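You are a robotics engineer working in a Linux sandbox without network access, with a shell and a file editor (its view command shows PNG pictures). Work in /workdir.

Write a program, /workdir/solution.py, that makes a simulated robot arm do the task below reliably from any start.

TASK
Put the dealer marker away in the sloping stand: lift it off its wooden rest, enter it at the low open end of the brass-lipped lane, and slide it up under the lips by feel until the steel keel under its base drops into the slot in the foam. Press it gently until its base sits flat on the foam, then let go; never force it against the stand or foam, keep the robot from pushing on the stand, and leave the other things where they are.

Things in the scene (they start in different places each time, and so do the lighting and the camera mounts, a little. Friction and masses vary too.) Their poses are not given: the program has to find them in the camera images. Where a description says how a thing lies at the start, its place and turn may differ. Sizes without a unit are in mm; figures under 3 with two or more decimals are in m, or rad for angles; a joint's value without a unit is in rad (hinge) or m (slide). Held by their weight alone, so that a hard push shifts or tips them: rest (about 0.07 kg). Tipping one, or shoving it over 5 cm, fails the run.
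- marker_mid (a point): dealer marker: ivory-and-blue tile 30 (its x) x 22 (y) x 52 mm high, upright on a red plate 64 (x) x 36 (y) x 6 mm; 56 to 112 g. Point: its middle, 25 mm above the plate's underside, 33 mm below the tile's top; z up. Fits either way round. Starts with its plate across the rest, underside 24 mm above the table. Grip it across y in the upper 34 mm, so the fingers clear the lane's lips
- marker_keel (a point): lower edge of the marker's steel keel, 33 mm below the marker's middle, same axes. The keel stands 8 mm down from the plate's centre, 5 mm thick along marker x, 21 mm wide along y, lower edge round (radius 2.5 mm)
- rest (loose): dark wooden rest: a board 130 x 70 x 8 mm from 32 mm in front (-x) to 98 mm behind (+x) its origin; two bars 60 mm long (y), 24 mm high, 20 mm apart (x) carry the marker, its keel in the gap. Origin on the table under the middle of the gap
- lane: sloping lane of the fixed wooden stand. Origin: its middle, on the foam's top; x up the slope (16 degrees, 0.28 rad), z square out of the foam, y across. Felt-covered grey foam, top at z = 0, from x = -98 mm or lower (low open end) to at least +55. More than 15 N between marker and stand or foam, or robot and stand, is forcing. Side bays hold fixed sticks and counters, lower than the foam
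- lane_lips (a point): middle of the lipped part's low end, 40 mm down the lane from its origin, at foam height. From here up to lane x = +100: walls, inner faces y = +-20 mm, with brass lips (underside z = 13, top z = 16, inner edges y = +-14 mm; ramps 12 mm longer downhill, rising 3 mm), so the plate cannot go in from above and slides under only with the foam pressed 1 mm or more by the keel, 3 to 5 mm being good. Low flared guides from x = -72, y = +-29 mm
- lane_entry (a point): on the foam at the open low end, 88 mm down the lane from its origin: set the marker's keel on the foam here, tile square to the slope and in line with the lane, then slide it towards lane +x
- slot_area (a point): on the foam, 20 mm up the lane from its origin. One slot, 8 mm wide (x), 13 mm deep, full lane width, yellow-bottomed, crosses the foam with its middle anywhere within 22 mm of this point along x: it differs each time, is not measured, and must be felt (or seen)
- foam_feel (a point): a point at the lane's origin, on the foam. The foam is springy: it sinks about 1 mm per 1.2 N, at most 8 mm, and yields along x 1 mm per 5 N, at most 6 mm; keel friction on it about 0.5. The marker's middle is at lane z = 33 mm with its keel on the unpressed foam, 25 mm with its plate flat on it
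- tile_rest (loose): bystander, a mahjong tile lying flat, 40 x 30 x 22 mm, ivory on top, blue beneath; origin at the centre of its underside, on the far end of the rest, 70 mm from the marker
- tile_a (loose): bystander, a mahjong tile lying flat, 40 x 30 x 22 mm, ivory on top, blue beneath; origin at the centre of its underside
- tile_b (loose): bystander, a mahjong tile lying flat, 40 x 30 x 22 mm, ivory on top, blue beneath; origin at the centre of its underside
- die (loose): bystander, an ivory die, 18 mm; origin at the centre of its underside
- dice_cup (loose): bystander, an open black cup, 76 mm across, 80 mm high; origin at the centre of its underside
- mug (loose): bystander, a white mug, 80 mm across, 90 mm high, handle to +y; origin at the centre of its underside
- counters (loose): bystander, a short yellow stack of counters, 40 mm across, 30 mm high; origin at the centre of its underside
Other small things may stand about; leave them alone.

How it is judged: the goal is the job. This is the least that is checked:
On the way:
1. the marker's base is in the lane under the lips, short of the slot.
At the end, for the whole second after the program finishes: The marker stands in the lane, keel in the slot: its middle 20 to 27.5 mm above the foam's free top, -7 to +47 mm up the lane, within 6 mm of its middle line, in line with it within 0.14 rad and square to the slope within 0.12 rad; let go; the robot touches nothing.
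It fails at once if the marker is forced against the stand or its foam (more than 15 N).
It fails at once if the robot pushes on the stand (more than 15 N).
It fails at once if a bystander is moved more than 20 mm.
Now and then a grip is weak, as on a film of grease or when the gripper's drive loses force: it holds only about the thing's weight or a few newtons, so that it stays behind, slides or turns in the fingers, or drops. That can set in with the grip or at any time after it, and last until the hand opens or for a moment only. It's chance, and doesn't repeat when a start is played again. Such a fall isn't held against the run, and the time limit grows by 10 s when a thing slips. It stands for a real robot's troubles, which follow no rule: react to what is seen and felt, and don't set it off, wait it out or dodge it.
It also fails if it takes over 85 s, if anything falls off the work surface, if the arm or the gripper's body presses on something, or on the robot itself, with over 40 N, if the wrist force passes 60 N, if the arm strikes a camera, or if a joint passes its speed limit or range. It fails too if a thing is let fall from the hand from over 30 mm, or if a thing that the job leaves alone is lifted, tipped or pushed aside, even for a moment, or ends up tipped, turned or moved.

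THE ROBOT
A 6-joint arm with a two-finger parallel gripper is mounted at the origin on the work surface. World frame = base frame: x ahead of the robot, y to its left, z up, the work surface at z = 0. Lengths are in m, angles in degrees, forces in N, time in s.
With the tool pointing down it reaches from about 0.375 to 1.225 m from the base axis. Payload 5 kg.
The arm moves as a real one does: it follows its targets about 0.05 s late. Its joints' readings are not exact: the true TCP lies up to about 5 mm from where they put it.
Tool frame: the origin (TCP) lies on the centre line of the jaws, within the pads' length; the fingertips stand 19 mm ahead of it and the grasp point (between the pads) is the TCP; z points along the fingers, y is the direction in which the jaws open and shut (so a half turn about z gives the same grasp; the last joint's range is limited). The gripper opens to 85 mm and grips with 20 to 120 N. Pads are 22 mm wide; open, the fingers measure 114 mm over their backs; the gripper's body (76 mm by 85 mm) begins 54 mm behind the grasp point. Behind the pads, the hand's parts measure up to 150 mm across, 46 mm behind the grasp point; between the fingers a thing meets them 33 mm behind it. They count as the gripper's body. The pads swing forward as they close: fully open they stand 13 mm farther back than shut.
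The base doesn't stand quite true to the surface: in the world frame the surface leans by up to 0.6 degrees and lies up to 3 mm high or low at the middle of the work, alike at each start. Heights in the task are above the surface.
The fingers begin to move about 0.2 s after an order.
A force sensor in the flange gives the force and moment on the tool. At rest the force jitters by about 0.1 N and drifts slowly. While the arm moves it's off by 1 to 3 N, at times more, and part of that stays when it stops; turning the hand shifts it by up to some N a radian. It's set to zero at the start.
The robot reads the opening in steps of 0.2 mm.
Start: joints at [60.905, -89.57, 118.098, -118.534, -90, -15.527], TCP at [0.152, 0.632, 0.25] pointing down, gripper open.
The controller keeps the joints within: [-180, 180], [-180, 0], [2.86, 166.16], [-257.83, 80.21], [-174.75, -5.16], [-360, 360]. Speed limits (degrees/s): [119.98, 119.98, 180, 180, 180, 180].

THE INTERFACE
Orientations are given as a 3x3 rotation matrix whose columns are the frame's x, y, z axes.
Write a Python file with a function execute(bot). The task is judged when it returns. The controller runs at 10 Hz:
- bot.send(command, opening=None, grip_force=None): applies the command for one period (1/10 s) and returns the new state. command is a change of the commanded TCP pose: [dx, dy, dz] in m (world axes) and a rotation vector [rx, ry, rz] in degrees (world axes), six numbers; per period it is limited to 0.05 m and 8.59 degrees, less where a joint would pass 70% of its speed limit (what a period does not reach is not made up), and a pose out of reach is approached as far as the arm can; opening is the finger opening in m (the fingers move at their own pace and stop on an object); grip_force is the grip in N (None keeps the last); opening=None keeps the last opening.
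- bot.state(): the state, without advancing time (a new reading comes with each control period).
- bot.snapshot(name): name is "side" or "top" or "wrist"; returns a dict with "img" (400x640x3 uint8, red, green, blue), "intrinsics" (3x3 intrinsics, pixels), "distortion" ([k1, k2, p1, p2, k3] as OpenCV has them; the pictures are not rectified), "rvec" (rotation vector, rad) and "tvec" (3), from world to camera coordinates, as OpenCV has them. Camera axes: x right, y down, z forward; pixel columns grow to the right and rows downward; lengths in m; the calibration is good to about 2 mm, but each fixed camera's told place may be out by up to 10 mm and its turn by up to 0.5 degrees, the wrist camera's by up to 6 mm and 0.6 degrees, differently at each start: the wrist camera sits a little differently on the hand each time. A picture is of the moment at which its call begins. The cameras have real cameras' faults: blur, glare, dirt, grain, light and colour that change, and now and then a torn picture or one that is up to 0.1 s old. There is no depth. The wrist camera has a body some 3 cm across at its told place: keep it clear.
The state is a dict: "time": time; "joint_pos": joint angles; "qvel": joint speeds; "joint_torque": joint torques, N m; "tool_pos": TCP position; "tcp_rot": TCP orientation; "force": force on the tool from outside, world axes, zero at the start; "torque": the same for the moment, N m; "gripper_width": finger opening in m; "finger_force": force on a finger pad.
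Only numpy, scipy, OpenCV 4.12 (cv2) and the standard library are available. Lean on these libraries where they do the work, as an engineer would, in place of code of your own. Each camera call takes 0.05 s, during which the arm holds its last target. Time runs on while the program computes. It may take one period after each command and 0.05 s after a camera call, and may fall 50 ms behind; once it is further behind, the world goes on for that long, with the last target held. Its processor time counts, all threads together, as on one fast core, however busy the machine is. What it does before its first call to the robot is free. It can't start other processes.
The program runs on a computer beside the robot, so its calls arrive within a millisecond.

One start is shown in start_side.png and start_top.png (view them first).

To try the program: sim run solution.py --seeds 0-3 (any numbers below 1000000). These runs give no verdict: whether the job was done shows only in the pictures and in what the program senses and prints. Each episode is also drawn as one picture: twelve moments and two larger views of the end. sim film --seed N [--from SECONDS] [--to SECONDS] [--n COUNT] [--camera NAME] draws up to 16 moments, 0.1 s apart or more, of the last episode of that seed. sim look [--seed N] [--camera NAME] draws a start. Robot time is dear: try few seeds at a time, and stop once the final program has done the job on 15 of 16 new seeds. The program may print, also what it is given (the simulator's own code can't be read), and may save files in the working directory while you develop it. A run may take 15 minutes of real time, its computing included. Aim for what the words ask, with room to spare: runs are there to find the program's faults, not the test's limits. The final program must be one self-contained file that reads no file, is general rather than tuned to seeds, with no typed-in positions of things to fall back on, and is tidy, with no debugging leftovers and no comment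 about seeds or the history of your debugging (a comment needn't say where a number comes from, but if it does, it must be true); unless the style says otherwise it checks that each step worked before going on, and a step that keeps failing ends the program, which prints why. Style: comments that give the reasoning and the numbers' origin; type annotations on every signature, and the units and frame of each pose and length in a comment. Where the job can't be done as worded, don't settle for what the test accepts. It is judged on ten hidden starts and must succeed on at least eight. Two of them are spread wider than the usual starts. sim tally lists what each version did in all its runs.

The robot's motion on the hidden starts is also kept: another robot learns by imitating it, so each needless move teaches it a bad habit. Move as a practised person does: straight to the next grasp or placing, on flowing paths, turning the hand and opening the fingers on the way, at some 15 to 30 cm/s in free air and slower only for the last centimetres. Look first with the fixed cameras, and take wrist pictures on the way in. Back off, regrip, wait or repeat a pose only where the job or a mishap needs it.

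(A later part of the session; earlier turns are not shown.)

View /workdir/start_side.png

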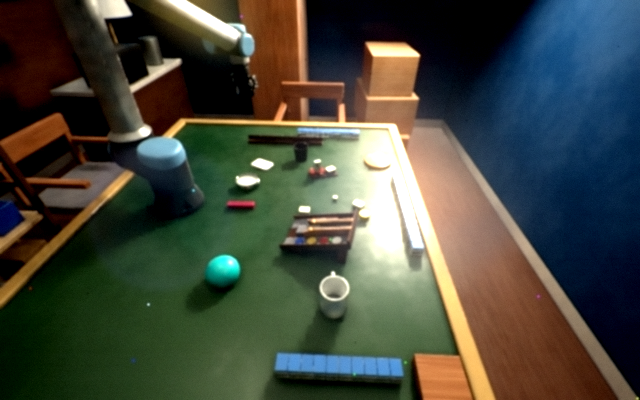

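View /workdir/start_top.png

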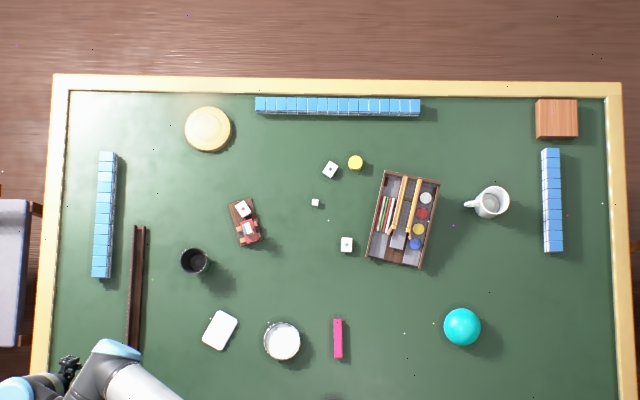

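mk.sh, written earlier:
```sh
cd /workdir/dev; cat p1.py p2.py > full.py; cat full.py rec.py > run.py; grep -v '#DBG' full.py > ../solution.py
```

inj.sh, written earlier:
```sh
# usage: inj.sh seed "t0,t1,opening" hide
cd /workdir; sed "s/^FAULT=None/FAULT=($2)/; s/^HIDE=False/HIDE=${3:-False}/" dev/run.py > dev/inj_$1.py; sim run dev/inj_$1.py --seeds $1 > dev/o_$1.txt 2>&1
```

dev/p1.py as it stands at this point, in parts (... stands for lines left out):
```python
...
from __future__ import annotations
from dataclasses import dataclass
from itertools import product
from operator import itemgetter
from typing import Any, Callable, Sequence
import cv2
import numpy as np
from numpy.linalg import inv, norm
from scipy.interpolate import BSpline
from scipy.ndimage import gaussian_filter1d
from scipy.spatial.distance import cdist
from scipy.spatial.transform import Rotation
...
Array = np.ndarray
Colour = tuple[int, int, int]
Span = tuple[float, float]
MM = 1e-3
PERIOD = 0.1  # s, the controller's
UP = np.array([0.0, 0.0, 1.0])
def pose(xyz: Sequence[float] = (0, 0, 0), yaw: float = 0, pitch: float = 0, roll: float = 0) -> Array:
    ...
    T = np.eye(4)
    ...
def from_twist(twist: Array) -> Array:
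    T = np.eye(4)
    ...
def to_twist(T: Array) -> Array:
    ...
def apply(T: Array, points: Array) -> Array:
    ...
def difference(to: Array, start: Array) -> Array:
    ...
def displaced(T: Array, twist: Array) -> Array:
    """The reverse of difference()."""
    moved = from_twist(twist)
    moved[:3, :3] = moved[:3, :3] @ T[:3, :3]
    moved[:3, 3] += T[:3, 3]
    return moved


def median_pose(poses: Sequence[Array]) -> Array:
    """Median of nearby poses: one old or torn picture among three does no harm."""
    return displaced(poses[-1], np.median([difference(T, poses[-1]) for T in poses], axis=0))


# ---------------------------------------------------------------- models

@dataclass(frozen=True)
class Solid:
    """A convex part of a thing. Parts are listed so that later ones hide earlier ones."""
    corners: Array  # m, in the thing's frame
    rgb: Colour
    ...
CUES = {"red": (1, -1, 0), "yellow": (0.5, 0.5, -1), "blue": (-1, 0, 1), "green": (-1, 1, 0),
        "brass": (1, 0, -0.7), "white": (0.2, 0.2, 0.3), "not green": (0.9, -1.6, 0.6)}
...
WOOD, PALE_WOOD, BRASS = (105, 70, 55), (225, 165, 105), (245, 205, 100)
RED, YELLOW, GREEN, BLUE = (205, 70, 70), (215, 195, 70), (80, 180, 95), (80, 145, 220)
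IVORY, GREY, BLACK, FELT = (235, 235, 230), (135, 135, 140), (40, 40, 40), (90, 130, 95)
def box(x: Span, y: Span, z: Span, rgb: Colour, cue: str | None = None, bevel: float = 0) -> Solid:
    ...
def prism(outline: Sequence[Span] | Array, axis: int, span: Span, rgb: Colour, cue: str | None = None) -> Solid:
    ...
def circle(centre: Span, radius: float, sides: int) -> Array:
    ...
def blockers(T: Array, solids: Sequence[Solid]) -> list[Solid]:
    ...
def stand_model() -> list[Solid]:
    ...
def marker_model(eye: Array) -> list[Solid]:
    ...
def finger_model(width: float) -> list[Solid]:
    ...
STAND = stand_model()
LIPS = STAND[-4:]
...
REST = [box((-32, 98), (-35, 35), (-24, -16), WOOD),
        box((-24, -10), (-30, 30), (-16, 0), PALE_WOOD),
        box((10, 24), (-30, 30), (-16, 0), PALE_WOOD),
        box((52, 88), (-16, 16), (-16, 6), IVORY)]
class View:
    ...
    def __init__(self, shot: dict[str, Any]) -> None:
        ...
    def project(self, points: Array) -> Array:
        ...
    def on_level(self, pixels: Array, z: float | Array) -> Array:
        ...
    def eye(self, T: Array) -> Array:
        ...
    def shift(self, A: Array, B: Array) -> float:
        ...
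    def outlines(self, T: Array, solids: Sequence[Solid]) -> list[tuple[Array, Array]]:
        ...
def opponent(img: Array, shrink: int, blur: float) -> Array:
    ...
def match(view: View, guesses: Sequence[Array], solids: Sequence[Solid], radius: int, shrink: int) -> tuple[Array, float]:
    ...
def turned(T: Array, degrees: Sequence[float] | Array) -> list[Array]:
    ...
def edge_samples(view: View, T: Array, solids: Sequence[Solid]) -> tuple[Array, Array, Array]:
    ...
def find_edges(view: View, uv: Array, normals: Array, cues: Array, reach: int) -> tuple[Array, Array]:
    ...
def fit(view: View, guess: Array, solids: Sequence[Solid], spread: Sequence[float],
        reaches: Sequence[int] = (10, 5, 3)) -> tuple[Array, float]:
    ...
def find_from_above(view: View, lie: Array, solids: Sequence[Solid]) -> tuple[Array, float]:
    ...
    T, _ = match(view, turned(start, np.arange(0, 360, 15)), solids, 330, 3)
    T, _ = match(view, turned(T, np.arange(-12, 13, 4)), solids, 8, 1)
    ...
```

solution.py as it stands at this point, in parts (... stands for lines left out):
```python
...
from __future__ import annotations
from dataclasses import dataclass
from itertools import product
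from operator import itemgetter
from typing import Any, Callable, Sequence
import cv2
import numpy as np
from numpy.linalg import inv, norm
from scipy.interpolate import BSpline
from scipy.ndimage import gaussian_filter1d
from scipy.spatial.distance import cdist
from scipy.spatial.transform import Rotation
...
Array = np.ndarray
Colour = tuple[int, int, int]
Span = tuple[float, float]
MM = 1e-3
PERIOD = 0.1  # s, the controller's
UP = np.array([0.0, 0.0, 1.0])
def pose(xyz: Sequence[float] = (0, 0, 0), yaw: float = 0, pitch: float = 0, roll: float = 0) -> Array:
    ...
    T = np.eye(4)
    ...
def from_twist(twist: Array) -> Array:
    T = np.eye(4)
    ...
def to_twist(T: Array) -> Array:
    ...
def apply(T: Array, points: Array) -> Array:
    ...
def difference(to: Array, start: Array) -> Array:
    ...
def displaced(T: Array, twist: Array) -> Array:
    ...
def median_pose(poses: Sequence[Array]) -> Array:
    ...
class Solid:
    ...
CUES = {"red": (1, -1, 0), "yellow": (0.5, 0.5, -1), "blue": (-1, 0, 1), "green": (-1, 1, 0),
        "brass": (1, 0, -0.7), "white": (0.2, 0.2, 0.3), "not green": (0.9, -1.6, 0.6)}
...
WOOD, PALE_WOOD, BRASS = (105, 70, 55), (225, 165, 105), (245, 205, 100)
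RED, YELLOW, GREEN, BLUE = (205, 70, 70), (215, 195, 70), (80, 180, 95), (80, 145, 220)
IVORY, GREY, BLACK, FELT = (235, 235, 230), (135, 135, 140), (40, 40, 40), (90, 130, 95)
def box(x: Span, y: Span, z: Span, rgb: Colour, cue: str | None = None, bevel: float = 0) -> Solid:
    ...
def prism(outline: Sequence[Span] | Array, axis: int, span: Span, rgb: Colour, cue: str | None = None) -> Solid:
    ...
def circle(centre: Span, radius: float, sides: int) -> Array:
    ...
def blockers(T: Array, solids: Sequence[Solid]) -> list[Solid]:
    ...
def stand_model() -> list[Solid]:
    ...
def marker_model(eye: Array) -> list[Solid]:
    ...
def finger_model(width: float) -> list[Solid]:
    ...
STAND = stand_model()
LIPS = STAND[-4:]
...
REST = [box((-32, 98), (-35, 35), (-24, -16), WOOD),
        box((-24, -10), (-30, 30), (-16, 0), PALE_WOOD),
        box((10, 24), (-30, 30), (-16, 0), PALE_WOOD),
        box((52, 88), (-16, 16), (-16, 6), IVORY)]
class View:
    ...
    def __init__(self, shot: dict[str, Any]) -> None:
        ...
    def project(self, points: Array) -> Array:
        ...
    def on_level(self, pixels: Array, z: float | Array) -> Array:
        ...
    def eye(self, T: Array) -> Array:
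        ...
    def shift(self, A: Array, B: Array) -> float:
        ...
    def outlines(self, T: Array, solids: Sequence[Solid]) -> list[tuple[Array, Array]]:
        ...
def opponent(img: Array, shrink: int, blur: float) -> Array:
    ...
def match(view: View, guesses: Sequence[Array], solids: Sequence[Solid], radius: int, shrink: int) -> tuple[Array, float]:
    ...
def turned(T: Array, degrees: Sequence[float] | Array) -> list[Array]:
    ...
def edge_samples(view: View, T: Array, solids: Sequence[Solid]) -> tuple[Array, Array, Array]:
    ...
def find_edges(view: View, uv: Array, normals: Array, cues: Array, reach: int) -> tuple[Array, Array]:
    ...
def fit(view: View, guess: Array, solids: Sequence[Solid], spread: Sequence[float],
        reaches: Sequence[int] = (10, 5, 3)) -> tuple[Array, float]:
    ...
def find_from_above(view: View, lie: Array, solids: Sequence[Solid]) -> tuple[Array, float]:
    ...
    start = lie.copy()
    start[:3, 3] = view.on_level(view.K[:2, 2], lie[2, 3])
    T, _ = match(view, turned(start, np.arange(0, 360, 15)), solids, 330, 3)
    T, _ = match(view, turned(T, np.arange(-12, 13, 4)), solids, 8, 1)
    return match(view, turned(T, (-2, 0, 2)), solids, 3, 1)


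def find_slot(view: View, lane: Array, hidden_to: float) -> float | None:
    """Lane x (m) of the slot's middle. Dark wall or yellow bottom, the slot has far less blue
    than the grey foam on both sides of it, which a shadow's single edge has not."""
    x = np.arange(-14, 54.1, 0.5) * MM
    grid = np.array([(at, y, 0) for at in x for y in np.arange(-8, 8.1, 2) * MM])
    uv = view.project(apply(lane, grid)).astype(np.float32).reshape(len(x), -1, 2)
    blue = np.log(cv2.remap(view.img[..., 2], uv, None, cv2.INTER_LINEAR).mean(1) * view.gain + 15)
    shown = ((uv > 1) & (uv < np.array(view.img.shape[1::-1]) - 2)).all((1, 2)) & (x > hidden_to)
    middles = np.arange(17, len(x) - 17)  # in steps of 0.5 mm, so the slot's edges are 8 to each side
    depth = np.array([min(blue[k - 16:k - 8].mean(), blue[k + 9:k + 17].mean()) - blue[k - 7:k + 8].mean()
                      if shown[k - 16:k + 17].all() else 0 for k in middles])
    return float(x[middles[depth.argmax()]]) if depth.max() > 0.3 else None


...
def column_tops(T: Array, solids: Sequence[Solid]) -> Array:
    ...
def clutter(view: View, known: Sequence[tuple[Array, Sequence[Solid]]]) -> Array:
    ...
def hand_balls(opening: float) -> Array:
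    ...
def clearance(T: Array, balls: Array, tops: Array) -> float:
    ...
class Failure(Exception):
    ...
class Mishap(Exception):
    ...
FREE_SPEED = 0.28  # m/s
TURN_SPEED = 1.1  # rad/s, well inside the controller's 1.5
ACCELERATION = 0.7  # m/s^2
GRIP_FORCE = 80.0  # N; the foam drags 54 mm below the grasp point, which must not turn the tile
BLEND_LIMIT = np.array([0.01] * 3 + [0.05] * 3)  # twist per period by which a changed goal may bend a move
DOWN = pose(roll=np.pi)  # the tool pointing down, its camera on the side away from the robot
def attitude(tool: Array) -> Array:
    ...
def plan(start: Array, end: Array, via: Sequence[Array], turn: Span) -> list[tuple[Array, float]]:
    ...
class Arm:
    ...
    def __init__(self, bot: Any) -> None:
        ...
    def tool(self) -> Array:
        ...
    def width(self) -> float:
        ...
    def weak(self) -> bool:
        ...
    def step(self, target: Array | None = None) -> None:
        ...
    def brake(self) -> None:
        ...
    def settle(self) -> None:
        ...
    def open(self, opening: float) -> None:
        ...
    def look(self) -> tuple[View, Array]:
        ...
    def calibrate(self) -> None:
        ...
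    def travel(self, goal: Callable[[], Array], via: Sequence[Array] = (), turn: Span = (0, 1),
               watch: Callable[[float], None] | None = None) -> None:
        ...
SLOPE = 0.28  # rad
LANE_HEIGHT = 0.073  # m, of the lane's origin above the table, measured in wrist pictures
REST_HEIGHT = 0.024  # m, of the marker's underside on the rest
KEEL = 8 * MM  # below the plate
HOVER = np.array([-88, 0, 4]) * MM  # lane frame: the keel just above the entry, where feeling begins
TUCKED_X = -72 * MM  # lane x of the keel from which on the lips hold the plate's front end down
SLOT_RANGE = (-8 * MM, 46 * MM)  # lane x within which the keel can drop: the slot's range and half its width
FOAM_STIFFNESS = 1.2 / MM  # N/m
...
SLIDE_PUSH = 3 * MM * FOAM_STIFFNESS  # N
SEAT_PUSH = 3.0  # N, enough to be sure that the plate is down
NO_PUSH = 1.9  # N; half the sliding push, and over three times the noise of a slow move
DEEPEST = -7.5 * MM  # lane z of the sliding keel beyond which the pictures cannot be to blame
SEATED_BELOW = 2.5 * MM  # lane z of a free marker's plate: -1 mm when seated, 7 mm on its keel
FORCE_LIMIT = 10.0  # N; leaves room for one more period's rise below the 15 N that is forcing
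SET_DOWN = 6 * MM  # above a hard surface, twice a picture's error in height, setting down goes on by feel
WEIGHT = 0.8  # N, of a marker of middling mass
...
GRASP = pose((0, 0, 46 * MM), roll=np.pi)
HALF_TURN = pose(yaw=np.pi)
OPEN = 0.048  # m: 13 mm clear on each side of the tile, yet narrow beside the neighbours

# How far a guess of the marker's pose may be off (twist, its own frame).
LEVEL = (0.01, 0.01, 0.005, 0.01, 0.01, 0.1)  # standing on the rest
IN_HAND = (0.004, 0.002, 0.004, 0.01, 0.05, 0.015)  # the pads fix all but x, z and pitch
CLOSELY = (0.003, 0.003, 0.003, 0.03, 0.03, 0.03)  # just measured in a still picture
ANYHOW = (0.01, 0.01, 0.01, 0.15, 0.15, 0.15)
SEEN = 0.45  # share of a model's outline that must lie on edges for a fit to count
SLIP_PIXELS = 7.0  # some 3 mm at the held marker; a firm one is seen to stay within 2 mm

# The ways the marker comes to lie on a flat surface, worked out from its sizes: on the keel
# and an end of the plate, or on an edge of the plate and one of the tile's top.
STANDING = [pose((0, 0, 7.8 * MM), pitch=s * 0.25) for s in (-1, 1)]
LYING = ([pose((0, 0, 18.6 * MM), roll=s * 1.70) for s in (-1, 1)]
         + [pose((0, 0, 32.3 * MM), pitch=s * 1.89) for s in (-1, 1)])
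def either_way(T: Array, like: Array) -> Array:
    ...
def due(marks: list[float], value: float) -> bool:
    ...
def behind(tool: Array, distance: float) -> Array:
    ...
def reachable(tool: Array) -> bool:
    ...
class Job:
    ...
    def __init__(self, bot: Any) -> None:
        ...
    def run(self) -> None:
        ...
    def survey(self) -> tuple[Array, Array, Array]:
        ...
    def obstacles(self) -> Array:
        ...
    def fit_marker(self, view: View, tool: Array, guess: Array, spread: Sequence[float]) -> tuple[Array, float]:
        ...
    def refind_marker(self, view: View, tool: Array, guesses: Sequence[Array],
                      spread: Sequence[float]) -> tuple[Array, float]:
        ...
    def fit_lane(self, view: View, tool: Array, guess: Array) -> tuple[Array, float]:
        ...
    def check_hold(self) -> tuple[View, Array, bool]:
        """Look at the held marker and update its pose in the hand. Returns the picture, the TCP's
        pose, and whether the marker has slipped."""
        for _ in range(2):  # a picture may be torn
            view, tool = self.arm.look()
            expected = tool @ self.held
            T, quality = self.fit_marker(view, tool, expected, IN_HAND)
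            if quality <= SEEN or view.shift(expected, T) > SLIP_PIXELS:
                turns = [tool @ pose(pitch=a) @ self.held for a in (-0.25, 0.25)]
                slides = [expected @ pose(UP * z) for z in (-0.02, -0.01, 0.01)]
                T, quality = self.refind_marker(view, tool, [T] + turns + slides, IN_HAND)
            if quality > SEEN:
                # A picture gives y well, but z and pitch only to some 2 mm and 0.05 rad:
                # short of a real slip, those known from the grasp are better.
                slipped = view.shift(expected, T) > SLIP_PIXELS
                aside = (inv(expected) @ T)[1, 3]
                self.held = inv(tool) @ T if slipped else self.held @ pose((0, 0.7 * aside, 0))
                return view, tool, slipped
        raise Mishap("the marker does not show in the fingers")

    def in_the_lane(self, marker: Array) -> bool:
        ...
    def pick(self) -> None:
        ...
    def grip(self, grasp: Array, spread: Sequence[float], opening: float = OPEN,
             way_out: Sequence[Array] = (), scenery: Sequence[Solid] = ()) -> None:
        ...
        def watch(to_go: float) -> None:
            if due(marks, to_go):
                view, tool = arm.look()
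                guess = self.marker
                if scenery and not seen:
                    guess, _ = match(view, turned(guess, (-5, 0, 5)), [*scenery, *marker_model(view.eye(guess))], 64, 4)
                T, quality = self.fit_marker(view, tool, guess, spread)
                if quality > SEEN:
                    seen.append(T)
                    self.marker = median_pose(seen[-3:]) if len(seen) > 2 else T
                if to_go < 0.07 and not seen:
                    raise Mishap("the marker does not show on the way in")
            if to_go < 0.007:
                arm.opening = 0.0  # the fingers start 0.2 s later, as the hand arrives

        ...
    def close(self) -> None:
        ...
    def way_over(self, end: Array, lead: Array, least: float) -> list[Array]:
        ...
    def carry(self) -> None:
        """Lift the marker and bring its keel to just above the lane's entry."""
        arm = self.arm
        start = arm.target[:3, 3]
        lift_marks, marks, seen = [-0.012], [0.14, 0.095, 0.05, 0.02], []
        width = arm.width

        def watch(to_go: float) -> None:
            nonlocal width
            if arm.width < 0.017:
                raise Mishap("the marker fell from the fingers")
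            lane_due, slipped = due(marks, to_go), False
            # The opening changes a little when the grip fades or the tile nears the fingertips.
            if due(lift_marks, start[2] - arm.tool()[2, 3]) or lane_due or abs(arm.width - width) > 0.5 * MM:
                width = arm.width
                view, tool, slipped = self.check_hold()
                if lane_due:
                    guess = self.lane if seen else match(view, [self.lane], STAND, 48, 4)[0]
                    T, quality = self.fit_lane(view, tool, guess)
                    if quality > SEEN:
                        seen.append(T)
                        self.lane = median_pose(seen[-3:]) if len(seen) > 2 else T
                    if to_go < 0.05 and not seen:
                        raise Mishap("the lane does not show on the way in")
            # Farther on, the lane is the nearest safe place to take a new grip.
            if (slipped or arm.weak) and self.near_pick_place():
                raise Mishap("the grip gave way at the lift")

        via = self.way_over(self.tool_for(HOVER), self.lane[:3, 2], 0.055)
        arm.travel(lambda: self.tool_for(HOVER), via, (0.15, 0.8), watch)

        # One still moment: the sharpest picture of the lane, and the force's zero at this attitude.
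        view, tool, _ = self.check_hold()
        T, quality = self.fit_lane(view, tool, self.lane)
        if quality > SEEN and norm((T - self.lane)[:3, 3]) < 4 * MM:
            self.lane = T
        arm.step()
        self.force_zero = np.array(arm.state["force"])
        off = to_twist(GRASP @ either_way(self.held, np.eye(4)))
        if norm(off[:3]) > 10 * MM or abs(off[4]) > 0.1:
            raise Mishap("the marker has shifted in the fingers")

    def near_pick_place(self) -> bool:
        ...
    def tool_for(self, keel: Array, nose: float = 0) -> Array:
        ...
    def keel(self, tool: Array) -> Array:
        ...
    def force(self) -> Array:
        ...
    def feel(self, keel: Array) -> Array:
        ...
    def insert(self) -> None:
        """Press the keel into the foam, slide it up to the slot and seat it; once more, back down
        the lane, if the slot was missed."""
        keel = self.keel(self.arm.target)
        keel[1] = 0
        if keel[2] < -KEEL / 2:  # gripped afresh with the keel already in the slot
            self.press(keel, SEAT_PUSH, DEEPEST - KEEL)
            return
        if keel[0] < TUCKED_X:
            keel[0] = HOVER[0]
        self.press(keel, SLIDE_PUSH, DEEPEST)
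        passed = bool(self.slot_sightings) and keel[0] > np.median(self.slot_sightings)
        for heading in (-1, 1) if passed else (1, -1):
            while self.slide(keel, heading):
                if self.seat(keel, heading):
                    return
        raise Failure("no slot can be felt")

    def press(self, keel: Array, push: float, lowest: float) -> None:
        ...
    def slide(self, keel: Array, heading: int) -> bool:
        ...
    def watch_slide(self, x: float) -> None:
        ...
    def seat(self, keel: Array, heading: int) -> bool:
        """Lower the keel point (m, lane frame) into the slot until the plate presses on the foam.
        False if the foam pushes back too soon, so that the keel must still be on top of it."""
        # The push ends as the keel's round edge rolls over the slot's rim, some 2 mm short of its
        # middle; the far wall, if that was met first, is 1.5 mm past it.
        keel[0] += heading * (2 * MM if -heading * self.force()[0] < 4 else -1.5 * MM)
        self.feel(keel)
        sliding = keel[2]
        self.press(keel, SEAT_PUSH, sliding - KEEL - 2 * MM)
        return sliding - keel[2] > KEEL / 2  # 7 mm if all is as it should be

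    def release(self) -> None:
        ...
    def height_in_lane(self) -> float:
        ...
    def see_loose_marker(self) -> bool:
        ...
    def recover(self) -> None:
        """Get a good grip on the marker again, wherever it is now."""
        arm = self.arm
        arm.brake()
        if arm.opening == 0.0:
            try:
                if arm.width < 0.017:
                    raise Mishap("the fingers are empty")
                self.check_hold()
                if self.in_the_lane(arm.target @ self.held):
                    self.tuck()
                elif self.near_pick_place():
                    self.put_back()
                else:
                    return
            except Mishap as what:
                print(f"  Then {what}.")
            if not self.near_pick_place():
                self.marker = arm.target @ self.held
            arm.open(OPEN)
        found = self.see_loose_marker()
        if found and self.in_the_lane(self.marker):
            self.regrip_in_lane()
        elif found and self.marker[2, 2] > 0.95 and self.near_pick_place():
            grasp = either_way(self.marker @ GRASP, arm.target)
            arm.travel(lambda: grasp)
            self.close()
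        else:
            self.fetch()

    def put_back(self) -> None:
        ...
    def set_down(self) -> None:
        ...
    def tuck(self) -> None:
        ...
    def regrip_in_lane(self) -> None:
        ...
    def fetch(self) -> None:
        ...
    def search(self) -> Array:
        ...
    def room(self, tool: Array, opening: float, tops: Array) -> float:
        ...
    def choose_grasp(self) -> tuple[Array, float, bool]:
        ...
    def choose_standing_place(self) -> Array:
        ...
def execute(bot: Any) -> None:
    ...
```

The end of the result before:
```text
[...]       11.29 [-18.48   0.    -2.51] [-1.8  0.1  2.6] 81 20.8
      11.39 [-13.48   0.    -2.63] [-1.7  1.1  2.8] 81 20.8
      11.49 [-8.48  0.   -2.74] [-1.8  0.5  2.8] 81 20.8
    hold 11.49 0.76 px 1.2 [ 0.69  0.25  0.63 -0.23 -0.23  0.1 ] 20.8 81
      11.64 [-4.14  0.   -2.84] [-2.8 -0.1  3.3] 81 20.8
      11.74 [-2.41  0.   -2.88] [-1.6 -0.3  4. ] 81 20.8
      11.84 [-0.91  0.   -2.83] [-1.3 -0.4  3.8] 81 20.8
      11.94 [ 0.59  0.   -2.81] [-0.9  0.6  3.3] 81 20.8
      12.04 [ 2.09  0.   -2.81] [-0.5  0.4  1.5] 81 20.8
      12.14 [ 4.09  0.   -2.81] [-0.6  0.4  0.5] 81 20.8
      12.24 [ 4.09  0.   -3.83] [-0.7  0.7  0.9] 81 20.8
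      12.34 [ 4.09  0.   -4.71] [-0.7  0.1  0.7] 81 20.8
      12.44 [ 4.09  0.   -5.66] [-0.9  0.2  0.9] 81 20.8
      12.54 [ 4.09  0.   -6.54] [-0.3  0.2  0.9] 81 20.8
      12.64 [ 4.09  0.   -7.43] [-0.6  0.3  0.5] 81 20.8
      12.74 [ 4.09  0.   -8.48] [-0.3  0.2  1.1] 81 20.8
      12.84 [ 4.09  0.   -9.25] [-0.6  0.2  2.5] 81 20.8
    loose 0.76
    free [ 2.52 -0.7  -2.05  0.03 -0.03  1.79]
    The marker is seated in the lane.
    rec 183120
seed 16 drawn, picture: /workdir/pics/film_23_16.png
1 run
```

```bash
cd /workdir/dev; python3 - <<'E'
def R(a,b):
    global s
    assert s.count(a)==1,(a,s.count(a)); s=s.replace(a,b)
s=open('p2.py').read()
R('''        if keel[0] < TUCKED_X:
            keel[0] = HOVER[0]
''','')
R('''            if not self.near_pick_place():
                self.marker = arm.target @ self.held
''','''            if self.in_the_lane(arm.target @ self.held) or not self.near_pick_place():
                self.marker = arm.target @ self.held
''')
R('''            arm.travel(lambda: grasp)
''','''            arm.travel(lambda: grasp, [np.r_[grasp[:2, 3], arm.target[2, 3]]])
''')
R('''        keel[0] += heading * (2 * MM if -heading * self.force()[0] < 4 else -1.5 * MM)
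''','''        keel[0] = self.keel(self.arm.tool())[0] + heading * (2.5 if -heading * self.force()[0] < 4 else -1.5) * MM
''')
R("some 2 mm short of its","some 2.5 mm short of its")
R('''                guess = self.marker
                if scenery and not seen:
                    guess, _ = match(view, turned(guess, (-5, 0, 5)), [*scenery, *marker_model(view.eye(guess))], 64, 4)
                T, quality = self.fit_marker(view, tool, guess, spread)
''','''                T, quality = sight(view, self.marker, [*scenery, *marker_model(view.eye(self.marker))],
                                   lambda guess: self.fit_marker(view, tool, guess, spread))
''')
R('''                    guess = self.lane if seen else match(view, [self.lane], STAND, 48, 4)[0]
                    T, quality = self.fit_lane(view, tool, guess)
''','''                    T, quality = sight(view, self.lane, STAND, lambda guess: self.fit_lane(view, tool, guess))
''')
R('''        if quality > SEEN and norm((T - self.lane)[:3, 3]) < 4 * MM:
            self.lane = T
''','''        if quality > SEEN:
            self.lane = T
        if norm((self.keel(arm.target) - HOVER)[:2]) > 2 * MM:
            arm.travel(lambda: self.tool_for(HOVER))
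''')
R('''def find_slot''','''def sight(view: View, guess: Array, solids: Sequence[Solid],
          fitter: Callable[[Array], tuple[Array, float]]) -> tuple[Array, float]:
    """Fit a thing from its guessed pose or, if that fits poorly, from a colour match. The match
    reaches 64 pixels: the top camera's worst 27 mm, seen from 0.17 m."""
    direct = fitter(guess)
    if direct[1] > 0.7:
        return direct
    return max(direct, fitter(match(view, turned(guess, (-5, 0, 5)), solids, 64, 4)[0]), key=itemgetter(1))


def find_slot''')
R("self.marker = median_pose(seen[-3:]) if len(seen) > 2 else T","self.marker = agreed(seen)")
R("self.lane = median_pose(seen[-3:]) if len(seen) > 2 else T","self.lane = agreed(seen)")
R("SLIP_PIXELS = 7.0  # some 3 mm at the held marker; a firm one is seen to stay within 2 mm","SLIP_PIXELS = 8.0  # about 3 mm at the held marker; a firmly held one is seen within 5 pixels")
open('p2.py','w').write(s)
s=open('p1.py').read()
a=s.index("def median_pose");b=s.index("# ---------------------------------------------------------------- models")
s=s[:a]+'''def agreed(poses: Sequence[Array]) -> Array:
    """Median of the last three sightings, so that one old or torn picture does no harm; the
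    newest while there are fewer."""
    if len(poses) < 3:
        return poses[-1]
    return displaced(poses[-1], np.median([difference(T, poses[-1]) for T in poses[-3:]], axis=0))


'''+s[b:]
open('p1.py','w').write(s)
E
sh mk.sh; sh inj.sh 17 "2.7,99,.02197" False; sh inj.sh 18 "2.9,99,.02197" True;  sh inj.sh 19 "0.7,1.0,.03"; for s in 17 18 19; do grep -vE '^ *(lane|slot|pick|calib|top)' o_$s.txt | awk '/^ *[0-9]+\.[0-9][0-9] \[/{n++; if(n>9) next} /At /{n=0} {print}'; done
```

```text
seed 17: ran (21.12 s, 0.27 s of it while the program computed)
  peaks (forces smoothed over 0.04 s; joint_speed as a share of its limit): {'wrist_N': 12.94, 'joint_speed': 0.4}
  printed:
    hold 5.77 0.83 px 3.9 [-0.38 -0.53  1.4   0.42  0.83 -0.15] 21.7 16
    At 5.8 s: the grip gave way at the lift.
    hold 6.02 0.75 px 3.5 [-0.76 -0.35  0.18  0.37 -0.14 -0.22] 21.9 10
    loose 0.68
    hold 8.52 0.81 px 3.5 [-0.35 -0.59  0.62  0.4   1.12 -0.26] 21.9 7
    At 8.5 s: the grip gave way at the lift.
    hold 8.77 0.74 px 2.0 [-0.36 -0.34 -0.25  0.32  0.1  -0.18] 21.9 7
    loose 0.78
    hold 11.37 0.76 px 3.5 [ 0.15 -0.52  0.69  0.5   0.42 -0.02] 21.0 78
    hold 13.32 0.79 px 2.6 [ 0.03 -0.16  1.03  0.49  0.9   0.06] 21.0 78
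    hold 13.57 0.77 px 2.5 [-0.08 -0.07  1.26  0.51  1.3   0.06] 21.0 78
    hold 13.82 0.76 px 2.3 [-0.3   0.    1.05  0.55  1.27  0.02] 21.0 78
    hold 14.17 0.81 px 2.4 [ 0.11 -0.06  1.17  0.52  0.86  0.18] 21.0 78
    hold 14.52 0.82 px 2.1 [-0.1  -0.08  1.15  0.39  1.21 -0.02] 21.0 78
      14.77 [-88.2    0.     1.91] [-0.4 -0.  -0.6] 78 21.0
      14.87 [-88.2    0.     0.61] [ 0.   0.3 -0.7] 78 21.0
      14.97 [-88.2    0.    -0.69] [-0.3  0.2 -0.1] 78 21.0
      15.07 [-88.2    0.    -1.99] [0.1 0.3 0.8] 78 21.0
      15.17 [-88.2    0.    -3.18] [0.2 0.3 1.5] 78 21.0
      15.27 [-88.2    0.    -4.04] [-0.3  0.5  2.4] 78 21.0
      15.37 [-88.2    0.    -4.56] [-0.5  0.2  2.7] 78 21.0
      15.47 [-86.2    0.    -4.56] [-1.2  0.3  3. ] 78 21.0
      15.57 [-82.2    0.    -4.63] [-2.7  0.5  3.1] 78 21.0
    hold 15.87 0.82 px 1.6 [-0.36 -0.23  0.07  0.25  0.38 -0.47] 21.0 79
    hold 16.42 0.77 px 1.9 [-0.78 -0.75 -1.71 -0.16 -1.15 -0.29] 21.0 79
    hold 16.97 0.82 px 1.2 [-0.86 -0.25 -1.72 -0.11 -0.89 -0.18] 21.0 79
    hold 17.52 0.75 px 1.3 [-0.88 -0.05 -1.69 -0.08 -0.77 -0.11] 21.0 79
    loose 0.74
    free [21.42  0.3  -1.75 -0.32  0.06 -0.46]
    The marker is seated in the lane.
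    rec 186886
seed 17 drawn, picture: /workdir/pics/film_24_17.png
1 run
seed 18: ran (17.37 s, 0.37 s of it while the program computed)
  peaks (forces smoothed over 0.04 s; joint_speed as a share of its limit): {'wrist_N': 5.87, 'joint_speed': 0.33}
  printed:
    hold 4.67 0.83 px 2.5 [-0.34  0.07  0.25  0.35 -0.39 -0.33] 21.0 78
    hold 6.92 0.81 px 2.0 [ 0.71  0.2   1.93  0.41  0.4  -0.17] 21.0 78
    hold 7.17 0.72 px 2.4 [ 0.61  0.03  2.19  0.46  0.98 -0.07] 21.0 78
    hold 7.42 0.74 px 2.5 [ 0.51 -0.04  1.86  0.43  0.68 -0.11] 21.0 78
    hold 7.77 0.76 px 3.1 [ 0.5  -0.1   2.04  0.57  0.85  0.16] 21.0 78
    hold 8.12 0.77 px 3.1 [ 0.39 -0.01  2.    0.58  0.72  0.13] 21.0 78
      8.37 [-87.98   0.     2.61] [ 0.  -0.4  0.1] 78 21.0
      8.47 [-87.98   0.     1.31] [ 0.5 -0.2 -0.2] 78 21.0
      8.57 [-87.98   0.     0.01] [ 0.4 -0.2 -0.1] 78 21.0
      8.67 [-87.98   0.    -1.29] [-0.1 -0.1  0.4] 78 21.0
      8.77 [-87.98   0.    -2.59] [ 0.  -0.1  1.1] 78 21.0
      8.87 [-87.98   0.    -3.61] [ 0.2 -0.1  1.3] 78 21.0
      8.97 [-87.98   0.    -4.56] [ 0.4 -0.4  2.6] 78 21.0
      9.07 [-85.98   0.    -4.56] [-0.2  0.1  2.9] 78 21.0
      9.17 [-81.98   0.    -4.65] [0.3 0.5 2.2] 78 21.0
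    hold 9.27 0.6 px 16.0 [-7.04 -0.44  1.61  0.66  2.11  0.32] 21.0 78
      again 0.75 21.5 [-7.88 -0.24  4.29  0.64 12.39  0.66]
    At 9.3 s: the marker slips in the fingers.
    hold 9.42 0.69 px 3.4 [-1.57  0.06 -0.01  0.08  0.84 -0.18] 21.0 78
    hold 10.27 0.7 px 4.0 [-1.5   0.23  0.77  0.21  0.75 -0.02] 21.0 78
    loose 0.66
    free [-71.43   0.24   7.     1.35  -1.01  -1.12]
      11.67 [-71.43   0.    -1.88] [-0.3  0.5  2.7] 81 20.8
      11.77 [-69.43   0.    -1.88] [-0.9  0.6  2.7] 81 20.8
      11.87 [-65.43   0.    -1.99] [-2.3  0.6  2.9] 81 20.8
      11.97 [-60.43   0.    -2.08] [-2.5  0.   3. ] 81 20.8
      12.07 [-55.43   0.    -2.16] [-1.9  0.1  2.8] 81 20.8
      12.17 [-50.43   0.    -2.26] [-2.1  0.1  2.4] 81 20.8
    hold 12.17 0.68 px 5.2 [-1.01 -0.53  0.31  0.21 -0.61  0.19] 20.8 81
      12.32 [-45.43   0.    -2.41] [-3.3 -0.2  2.9] 81 20.8
      12.42 [-40.43   0.    -2.5 ] [-3.1  0.5  3.7] 81 20.8
      12.52 [-35.43   0.    -2.49] [-3.1 -0.1  3.1] 81 20.8
    hold 12.72 0.68 px 5.9 [-0.72 -0.08  0.7   0.18 -1.01  0.21] 20.8 81
    hold 13.27 0.69 px 6.1 [-0.82 -0.05  0.6   0.19 -1.09  0.24] 20.8 81
    loose 0.67
    free [24.09 -1.09 -1.88  0.14 -0.82  2.61]
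    The marker is seated in the lane.
    rec 185892
seed 18 drawn, picture: /workdir/pics/film_25_18.png
1 run
seed 19: ran (30.03 s, 1.43 s of it while the program computed)
  peaks (forces smoothed over 0.04 s; joint_speed as a share of its limit): {'wrist_N': 19.37, 'joint_speed': 0.32}
  printed:
    hold 4.38 0.77 px 3.4 [-1.35 -0.03  0.54 -0.04  2.11 -0.16] 21.0 78
    hold 5.03 0.23 px 25.7 [ 5.95  3.16 -3.7  -0.05  0.67  0.22] 29.9 0
      again 0.82 48.9 [ -2.21   2.78 -32.9    0.16  -0.44   3.89]
    At 5.4 s: the marker fell from the fingers.
      Then the fingers are empty.
    loose 0.1
    loose 0.09
      cand 0.53 0.67 [474.94 140.59  20.57] [-0.02 -0.99  0.14]
      cand 0.96 0.9 [474.83 146.86  18.48] [ 0.01  0.99 -0.14]
      cand 0.43 0.76 [298.85  -5.29  39.77] [ 0.84  0.24 -0.49]
      cand 0.41 0.76 [298.08  -5.64  38.38] [-0.87 -0.19 -0.45]
    grasp (np.float64(0.6320458627663543), array([[ 0.  , -1.  ,  0.  , -0.  ],
           [-0.34, -0.  , -0.94,  0.01],
           [ 0.94,  0.  , -0.34,  0.05],
           [ 0.  ,  0.  ,  0.  ,  1.  ]]), 0.05, False)
    place (np.float64(13.753534588191178), array([[ 0.84,  0.5 ,  0.21,  0.52],
           [-0.48,  0.87, -0.12,  0.14],
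           [-0.25,  0.  ,  0.97,  0.01],
           [ 0.  ,  0.  ,  0.  ,  1.  ]]))
    hold 20.93 0.81 px 2.6 [-0.4   0.03  1.49  0.09  1.15  0.17] 21.0 79
    hold 22.28 0.83 px 2.5 [ 0.04  0.27  2.    0.12  1.25 -0.19] 21.0 79
    hold 22.58 0.86 px 3.2 [-0.4   0.04  1.9   0.04  1.83 -0.06] 21.0 79
    hold 22.83 0.83 px 3.1 [-0.38 -0.18  1.78 -0.06  1.63 -0.06] 21.0 79
    hold 23.18 0.84 px 2.6 [-0.44 -0.05  1.34  0.11  1.19  0.09] 21.0 79
    hold 23.53 0.79 px 2.4 [-0.62 -0.2   0.93  0.03  1.03 -0.01] 21.0 79
      23.78 [-87.7    0.     2.76] [ 0.8 -0.6  0.6] 79 21.0
      23.88 [-87.7   0.    1.5] [ 0.7 -0.4  0.2] 79 21.0
      23.98 [-87.7   0.    0.2] [ 0.3 -0.2  0.3] 79 21.0
      24.08 [-87.7   0.   -1.1] [ 0.4 -0.2 -0.1] 79 21.0
      24.18 [-87.7   0.   -2.4] [0.9 0.3 1.2] 79 21.0
      24.28 [-87.7    0.    -3.42] [0.  0.2 2.2] 79 21.0
      24.38 [-87.7    0.    -4.03] [0.1 0.4 2.8] 79 21.0
      24.48 [-85.7    0.    -4.03] [-1.2 -0.4  2.7] 79 21.0
      24.58 [-81.7    0.    -4.14] [-0.7  0.5  2.4] 79 21.0
    hold 24.88 0.78 px 1.6 [-0.2   0.1   1.03  0.1   0.55 -0.26] 21.0 79
    hold 25.43 0.75 px 1.6 [-0.58 -0.17  0.35 -0.09  0.48 -0.26] 21.0 79
    hold 25.98 0.79 px 1.7 [-0.6  -0.27 -0.37  0.   -0.32 -0.49] 21.0 79
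    hold 26.53 0.69 px 1.3 [-0.44  0.12  0.25 -0.13  0.18 -0.17] 21.0 79
    loose 0.7
    free [13.99 -0.92 -1.99 -0.39 -0.44 -0.11]
    The marker is seated in the lane.
    rec 185539
seed 19 drawn, picture: /workdir/pics/film_26_19.png
1 run
```

```bash
cd /workdir/dev; sh inj.sh 20 "2.0,99,.021985" False; sh inj.sh 21 "2.3,2.6,.03";  sh inj.sh 22 "2.9,3.2,.03"; for s in 20 21 22; do grep -vE '^ *(lane|slot|calib|top)' o_$s.txt | awk '/^ *[0-9]+\.[0-9][0-9] \[/{n++; if(n>4) next} /At /{n=0} {print}'; done
```

```text
seed 20: ran (17.86 s, 0.16 s of it while the program computed)
  peaks (forces smoothed over 0.04 s; joint_speed as a share of its limit): {'wrist_N': 6.36, 'joint_speed': 0.32}
  printed:
    pick 0.165 0.93 [684.09 166.65  24.68  -0.2    0.17  13.43]
    pick 0.106 0.95 [682.89 166.77  23.    -0.08   0.36  13.94]
    pick 0.053 0.96 [682.69 166.86  23.02  -0.18   0.45  14.21]
    pick 0.023 0.79 [683.03 166.74  23.63  -0.12   0.59  14.21]
    hold 4.96 0.79 px 1.4 [ 0.36  0.29  1.67 -0.06  0.65  0.18] 21.0 78
    hold 6.91 0.8 px 1.6 [ 1.47  0.35  2.58 -0.   -0.06  0.22] 21.9 1
    hold 7.26 0.7 px 4.7 [ 1.86  0.16  3.69  0.04 -0.74  0.14] 21.9 1
    hold 7.51 0.82 px 1.2 [ 0.77 -0.06  1.94  0.03  0.67  0.15] 21.9 1
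    hold 7.76 0.79 px 1.3 [1.29 0.04 2.48 0.02 0.32 0.07] 21.9 1
    hold 8.11 0.82 px 1.1 [ 0.95 -0.21  1.55 -0.09  0.28  0.22] 21.9 1
    hold 8.46 0.84 px 0.7 [ 1.02 -0.03  1.97 -0.13  0.35  0.16] 21.9 1
    At 8.6 s: the grip has gone weak.
    hold 8.71 0.83 px 0.9 [ 1.05 -0.02  1.95 -0.14  0.18  0.14] 21.9 1
    hold 9.76 0.77 px 0.6 [ 0.75  0.01  1.5  -0.04  0.3  -0.23] 21.9 1
    loose 0.82
    free [-66.78  -0.15   8.66   0.18  -0.14   0.19]
      11.16 [-66.78   0.    -1.77] [0.4 0.4 2.6] 81 21.0
      11.26 [-64.78   0.    -1.77] [-0.1  0.1  2.7] 22 21.7
    At 11.3 s: the grip has gone weak.
    hold 11.36 0.8 px 11.5 [-2.27  0.42  2.65 -0.11 -0.05  0.07] 21.7 19
      again 0.83 10.0 [-2.1   0.5   3.98 -0.19  1.38  0.22]
    loose 0.73
    free [-68.54   0.2    8.68   0.31   0.44   0.18]
      12.66 [-68.54   0.    -1.96] [0.4 0.1 1.7] 81 21.0
      12.76 [-68.54   0.    -2.75] [0.4 0.7 2.6] 81 21.0
      12.86 [-68.54   0.    -3.18] [0.4 0.8 3.2] 81 21.0
      12.96 [-66.54   0.    -3.18] [-0.7  0.   3.4] 81 21.0
    hold 13.36 0.83 px 3.3 [-0.25  0.31  1.17 -0.14 -0.08  0.16] 21.0 81
    hold 13.91 0.8 px 3.0 [-0.2   0.16  1.37 -0.12  0.11  0.13] 21.0 81
    loose 0.5
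    loose 0.63
    free [-4.73 -1.2  -2.08 -0.14  0.13  1.79]
    The marker is seated in the lane.
    rec 187927
seed 20 drawn, picture: /workdir/pics/film_27_20.png
1 run
seed 21: ran (13.22 s, 1.62 s of it while the program computed)
  peaks (forces smoothed over 0.04 s; joint_speed as a share of its limit): {'wrist_N': 5.82, 'joint_speed': 0.32}
  printed:
    pick 0.163 0.9 [ 604.74 -226.72   24.85   -0.28    0.04   -3.96]
    pick 0.104 0.91 [ 604.11 -225.88   24.27   -0.4     0.14   -4.12]
    pick 0.054 0.93 [ 603.75 -225.4    24.49   -0.33    0.25   -3.88]
    pick 0.023 0.89 [ 603.88 -225.36   25.1    -0.35    0.26   -3.56]
    hold 5.97 0.82 px 2.6 [-0.39  0.09  1.48  0.33  1.58 -0.22] 21.0 78
    hold 8.03 0.81 px 2.6 [-0.35  0.    1.52  0.1   1.48 -0.28] 21.0 78
    hold 8.18 0.73 px 12.7 [-1.89 -1.23 -2.72 -0.02  4.47 -0.4 ] 26.8 0
      again 0.74 13.2 [-1.97 -1.22 -2.7  -0.07  4.75 -0.74]
    hold 8.4 0.11 px 7.1 [ 3.69  0.73  0.55 -0.04 -2.96 -0.16] 30.1 0
      again 0.13 38.7 [  1.16  -1.42 -17.82   0.13   3.99  -0.47]
    hold 8.4 0.17 px 8.2 [ 2.12 -0.52 -0.27  0.05  0.62  0.09] 30.1 0
      again 0.24 24.1 [ -1.88  -1.28 -18.76  -0.08   0.65   0.1 ]
    At 8.4 s: the marker does not show in the fingers.
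      Then the fingers are empty.
    loose 0.15
    loose 0.21
      cand 0.64 0.53 [310.38 270.38  23.79] [ 0.02 -0.99 -0.17]
      cand 0.95 0.85 [308.62 270.05  21.53] [ 0.02  0.99 -0.17]
      cand 0.67 0.56 [328.42 271.69  51.91] [ 0.38 -0.91 -0.18]
      cand 0.96 0.84 [310.53 270.24  24.45] [ 0.04  0.99 -0.17]
      cand 0.7 0.75 [330.21 270.86  66.96] [-0.95  0.21 -0.23]
    Stopped: the fallen marker lies where the fingers cannot get at it.
    rec 188357
seed 21 drawn, picture: /workdir/pics/film_28_21.png
1 run
seed 22: ran (18.34 s, 0.24 s of it while the program computed)
  peaks (forces smoothed over 0.04 s; joint_speed as a share of its limit): {'wrist_N': 6.86, 'joint_speed': 0.29}
  printed:
    pick 0.147 0.91 [514.19 233.3   24.3   -0.17   0.07  31.92]
    pick 0.11 0.95 [513.61 233.5   24.58  -0.14   0.16  32.2 ]
    pick 0.055 0.94 [512.74 233.2   24.09  -0.24   0.19  32.45]
    pick 0.023 0.82 [512.9  233.52  24.89  -0.04   0.24  32.38]
    hold 4.24 0.76 px 2.5 [-0.69  0.06  0.89  0.16  1.56  0.19] 21.7 21
    At 4.2 s: the grip gave way at the lift.
    hold 4.49 0.74 px 2.8 [-0.92  0.01  0.8  -0.03  1.7   0.19] 21.7 15
    loose 0.71
    hold 6.99 0.74 px 2.0 [-0.41  0.02  0.95 -0.13  1.7   0.21] 21.0 78
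    hold 7.14 0.7 px 15.6 [-1.5   0.16 -7.64  0.39  2.12  1.08] 26.8 0
      again 0.72 15.8 [-1.78  0.14 -7.75  0.54  2.37  2.02]
    At 7.1 s: the grip gave way at the lift.
      Then the fingers are empty.
    loose 0.91
    hold 9.74 0.74 px 2.4 [-0.17  0.09  1.73 -0.15  1.04  0.11] 21.0 78
    hold 11.09 0.69 px 2.2 [-0.11  0.01  1.63  0.16  0.72  0.18] 21.0 78
    hold 11.34 0.66 px 2.7 [-0.49 -0.08  1.13  0.46  0.62  0.15] 21.0 78
    hold 11.59 0.69 px 3.3 [-0.1   0.1   2.47  0.13  1.61  0.14] 21.0 78
    hold 11.94 0.69 px 2.3 [ 0.96  0.13  2.18  0.16 -0.1   0.17] 21.0 78
    hold 12.29 0.75 px 2.0 [ 0.78 -0.01  2.14  0.03  0.15  0.22] 21.0 78
      12.54 [-87.4    0.     2.69] [-0.5 -0.   0.1] 78 21.0
      12.64 [-87.4    0.     1.39] [ 0.3 -0.  -0. ] 78 21.0
      12.74 [-87.4    0.     0.09] [ 0.3 -0.2  0.1] 78 21.0
      12.84 [-87.4    0.    -1.21] [-0.1  0.1 -0.5] 78 21.0
    hold 13.64 0.77 px 3.4 [-0.23 -0.47  0.24  0.09 -0.76 -0.35] 21.0 79
    hold 14.19 0.73 px 3.3 [-0.41 -0.46 -0.54 -0.12 -1.33 -0.34] 21.0 79
    hold 14.74 0.79 px 3.1 [-0.5  -0.21 -0.58 -0.12 -1.21 -0.31] 21.0 79
    loose 0.63
    free [-1.18 -1.64 -3.14 -1.47 -0.79  1.94]
    The marker is seated in the lane.
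    rec 185436
seed 22 drawn, picture: /workdir/pics/film_29_22.png
1 run
```

View /workdir/pics/film_28_21.png

View /workdir/pics/film_29_22.png

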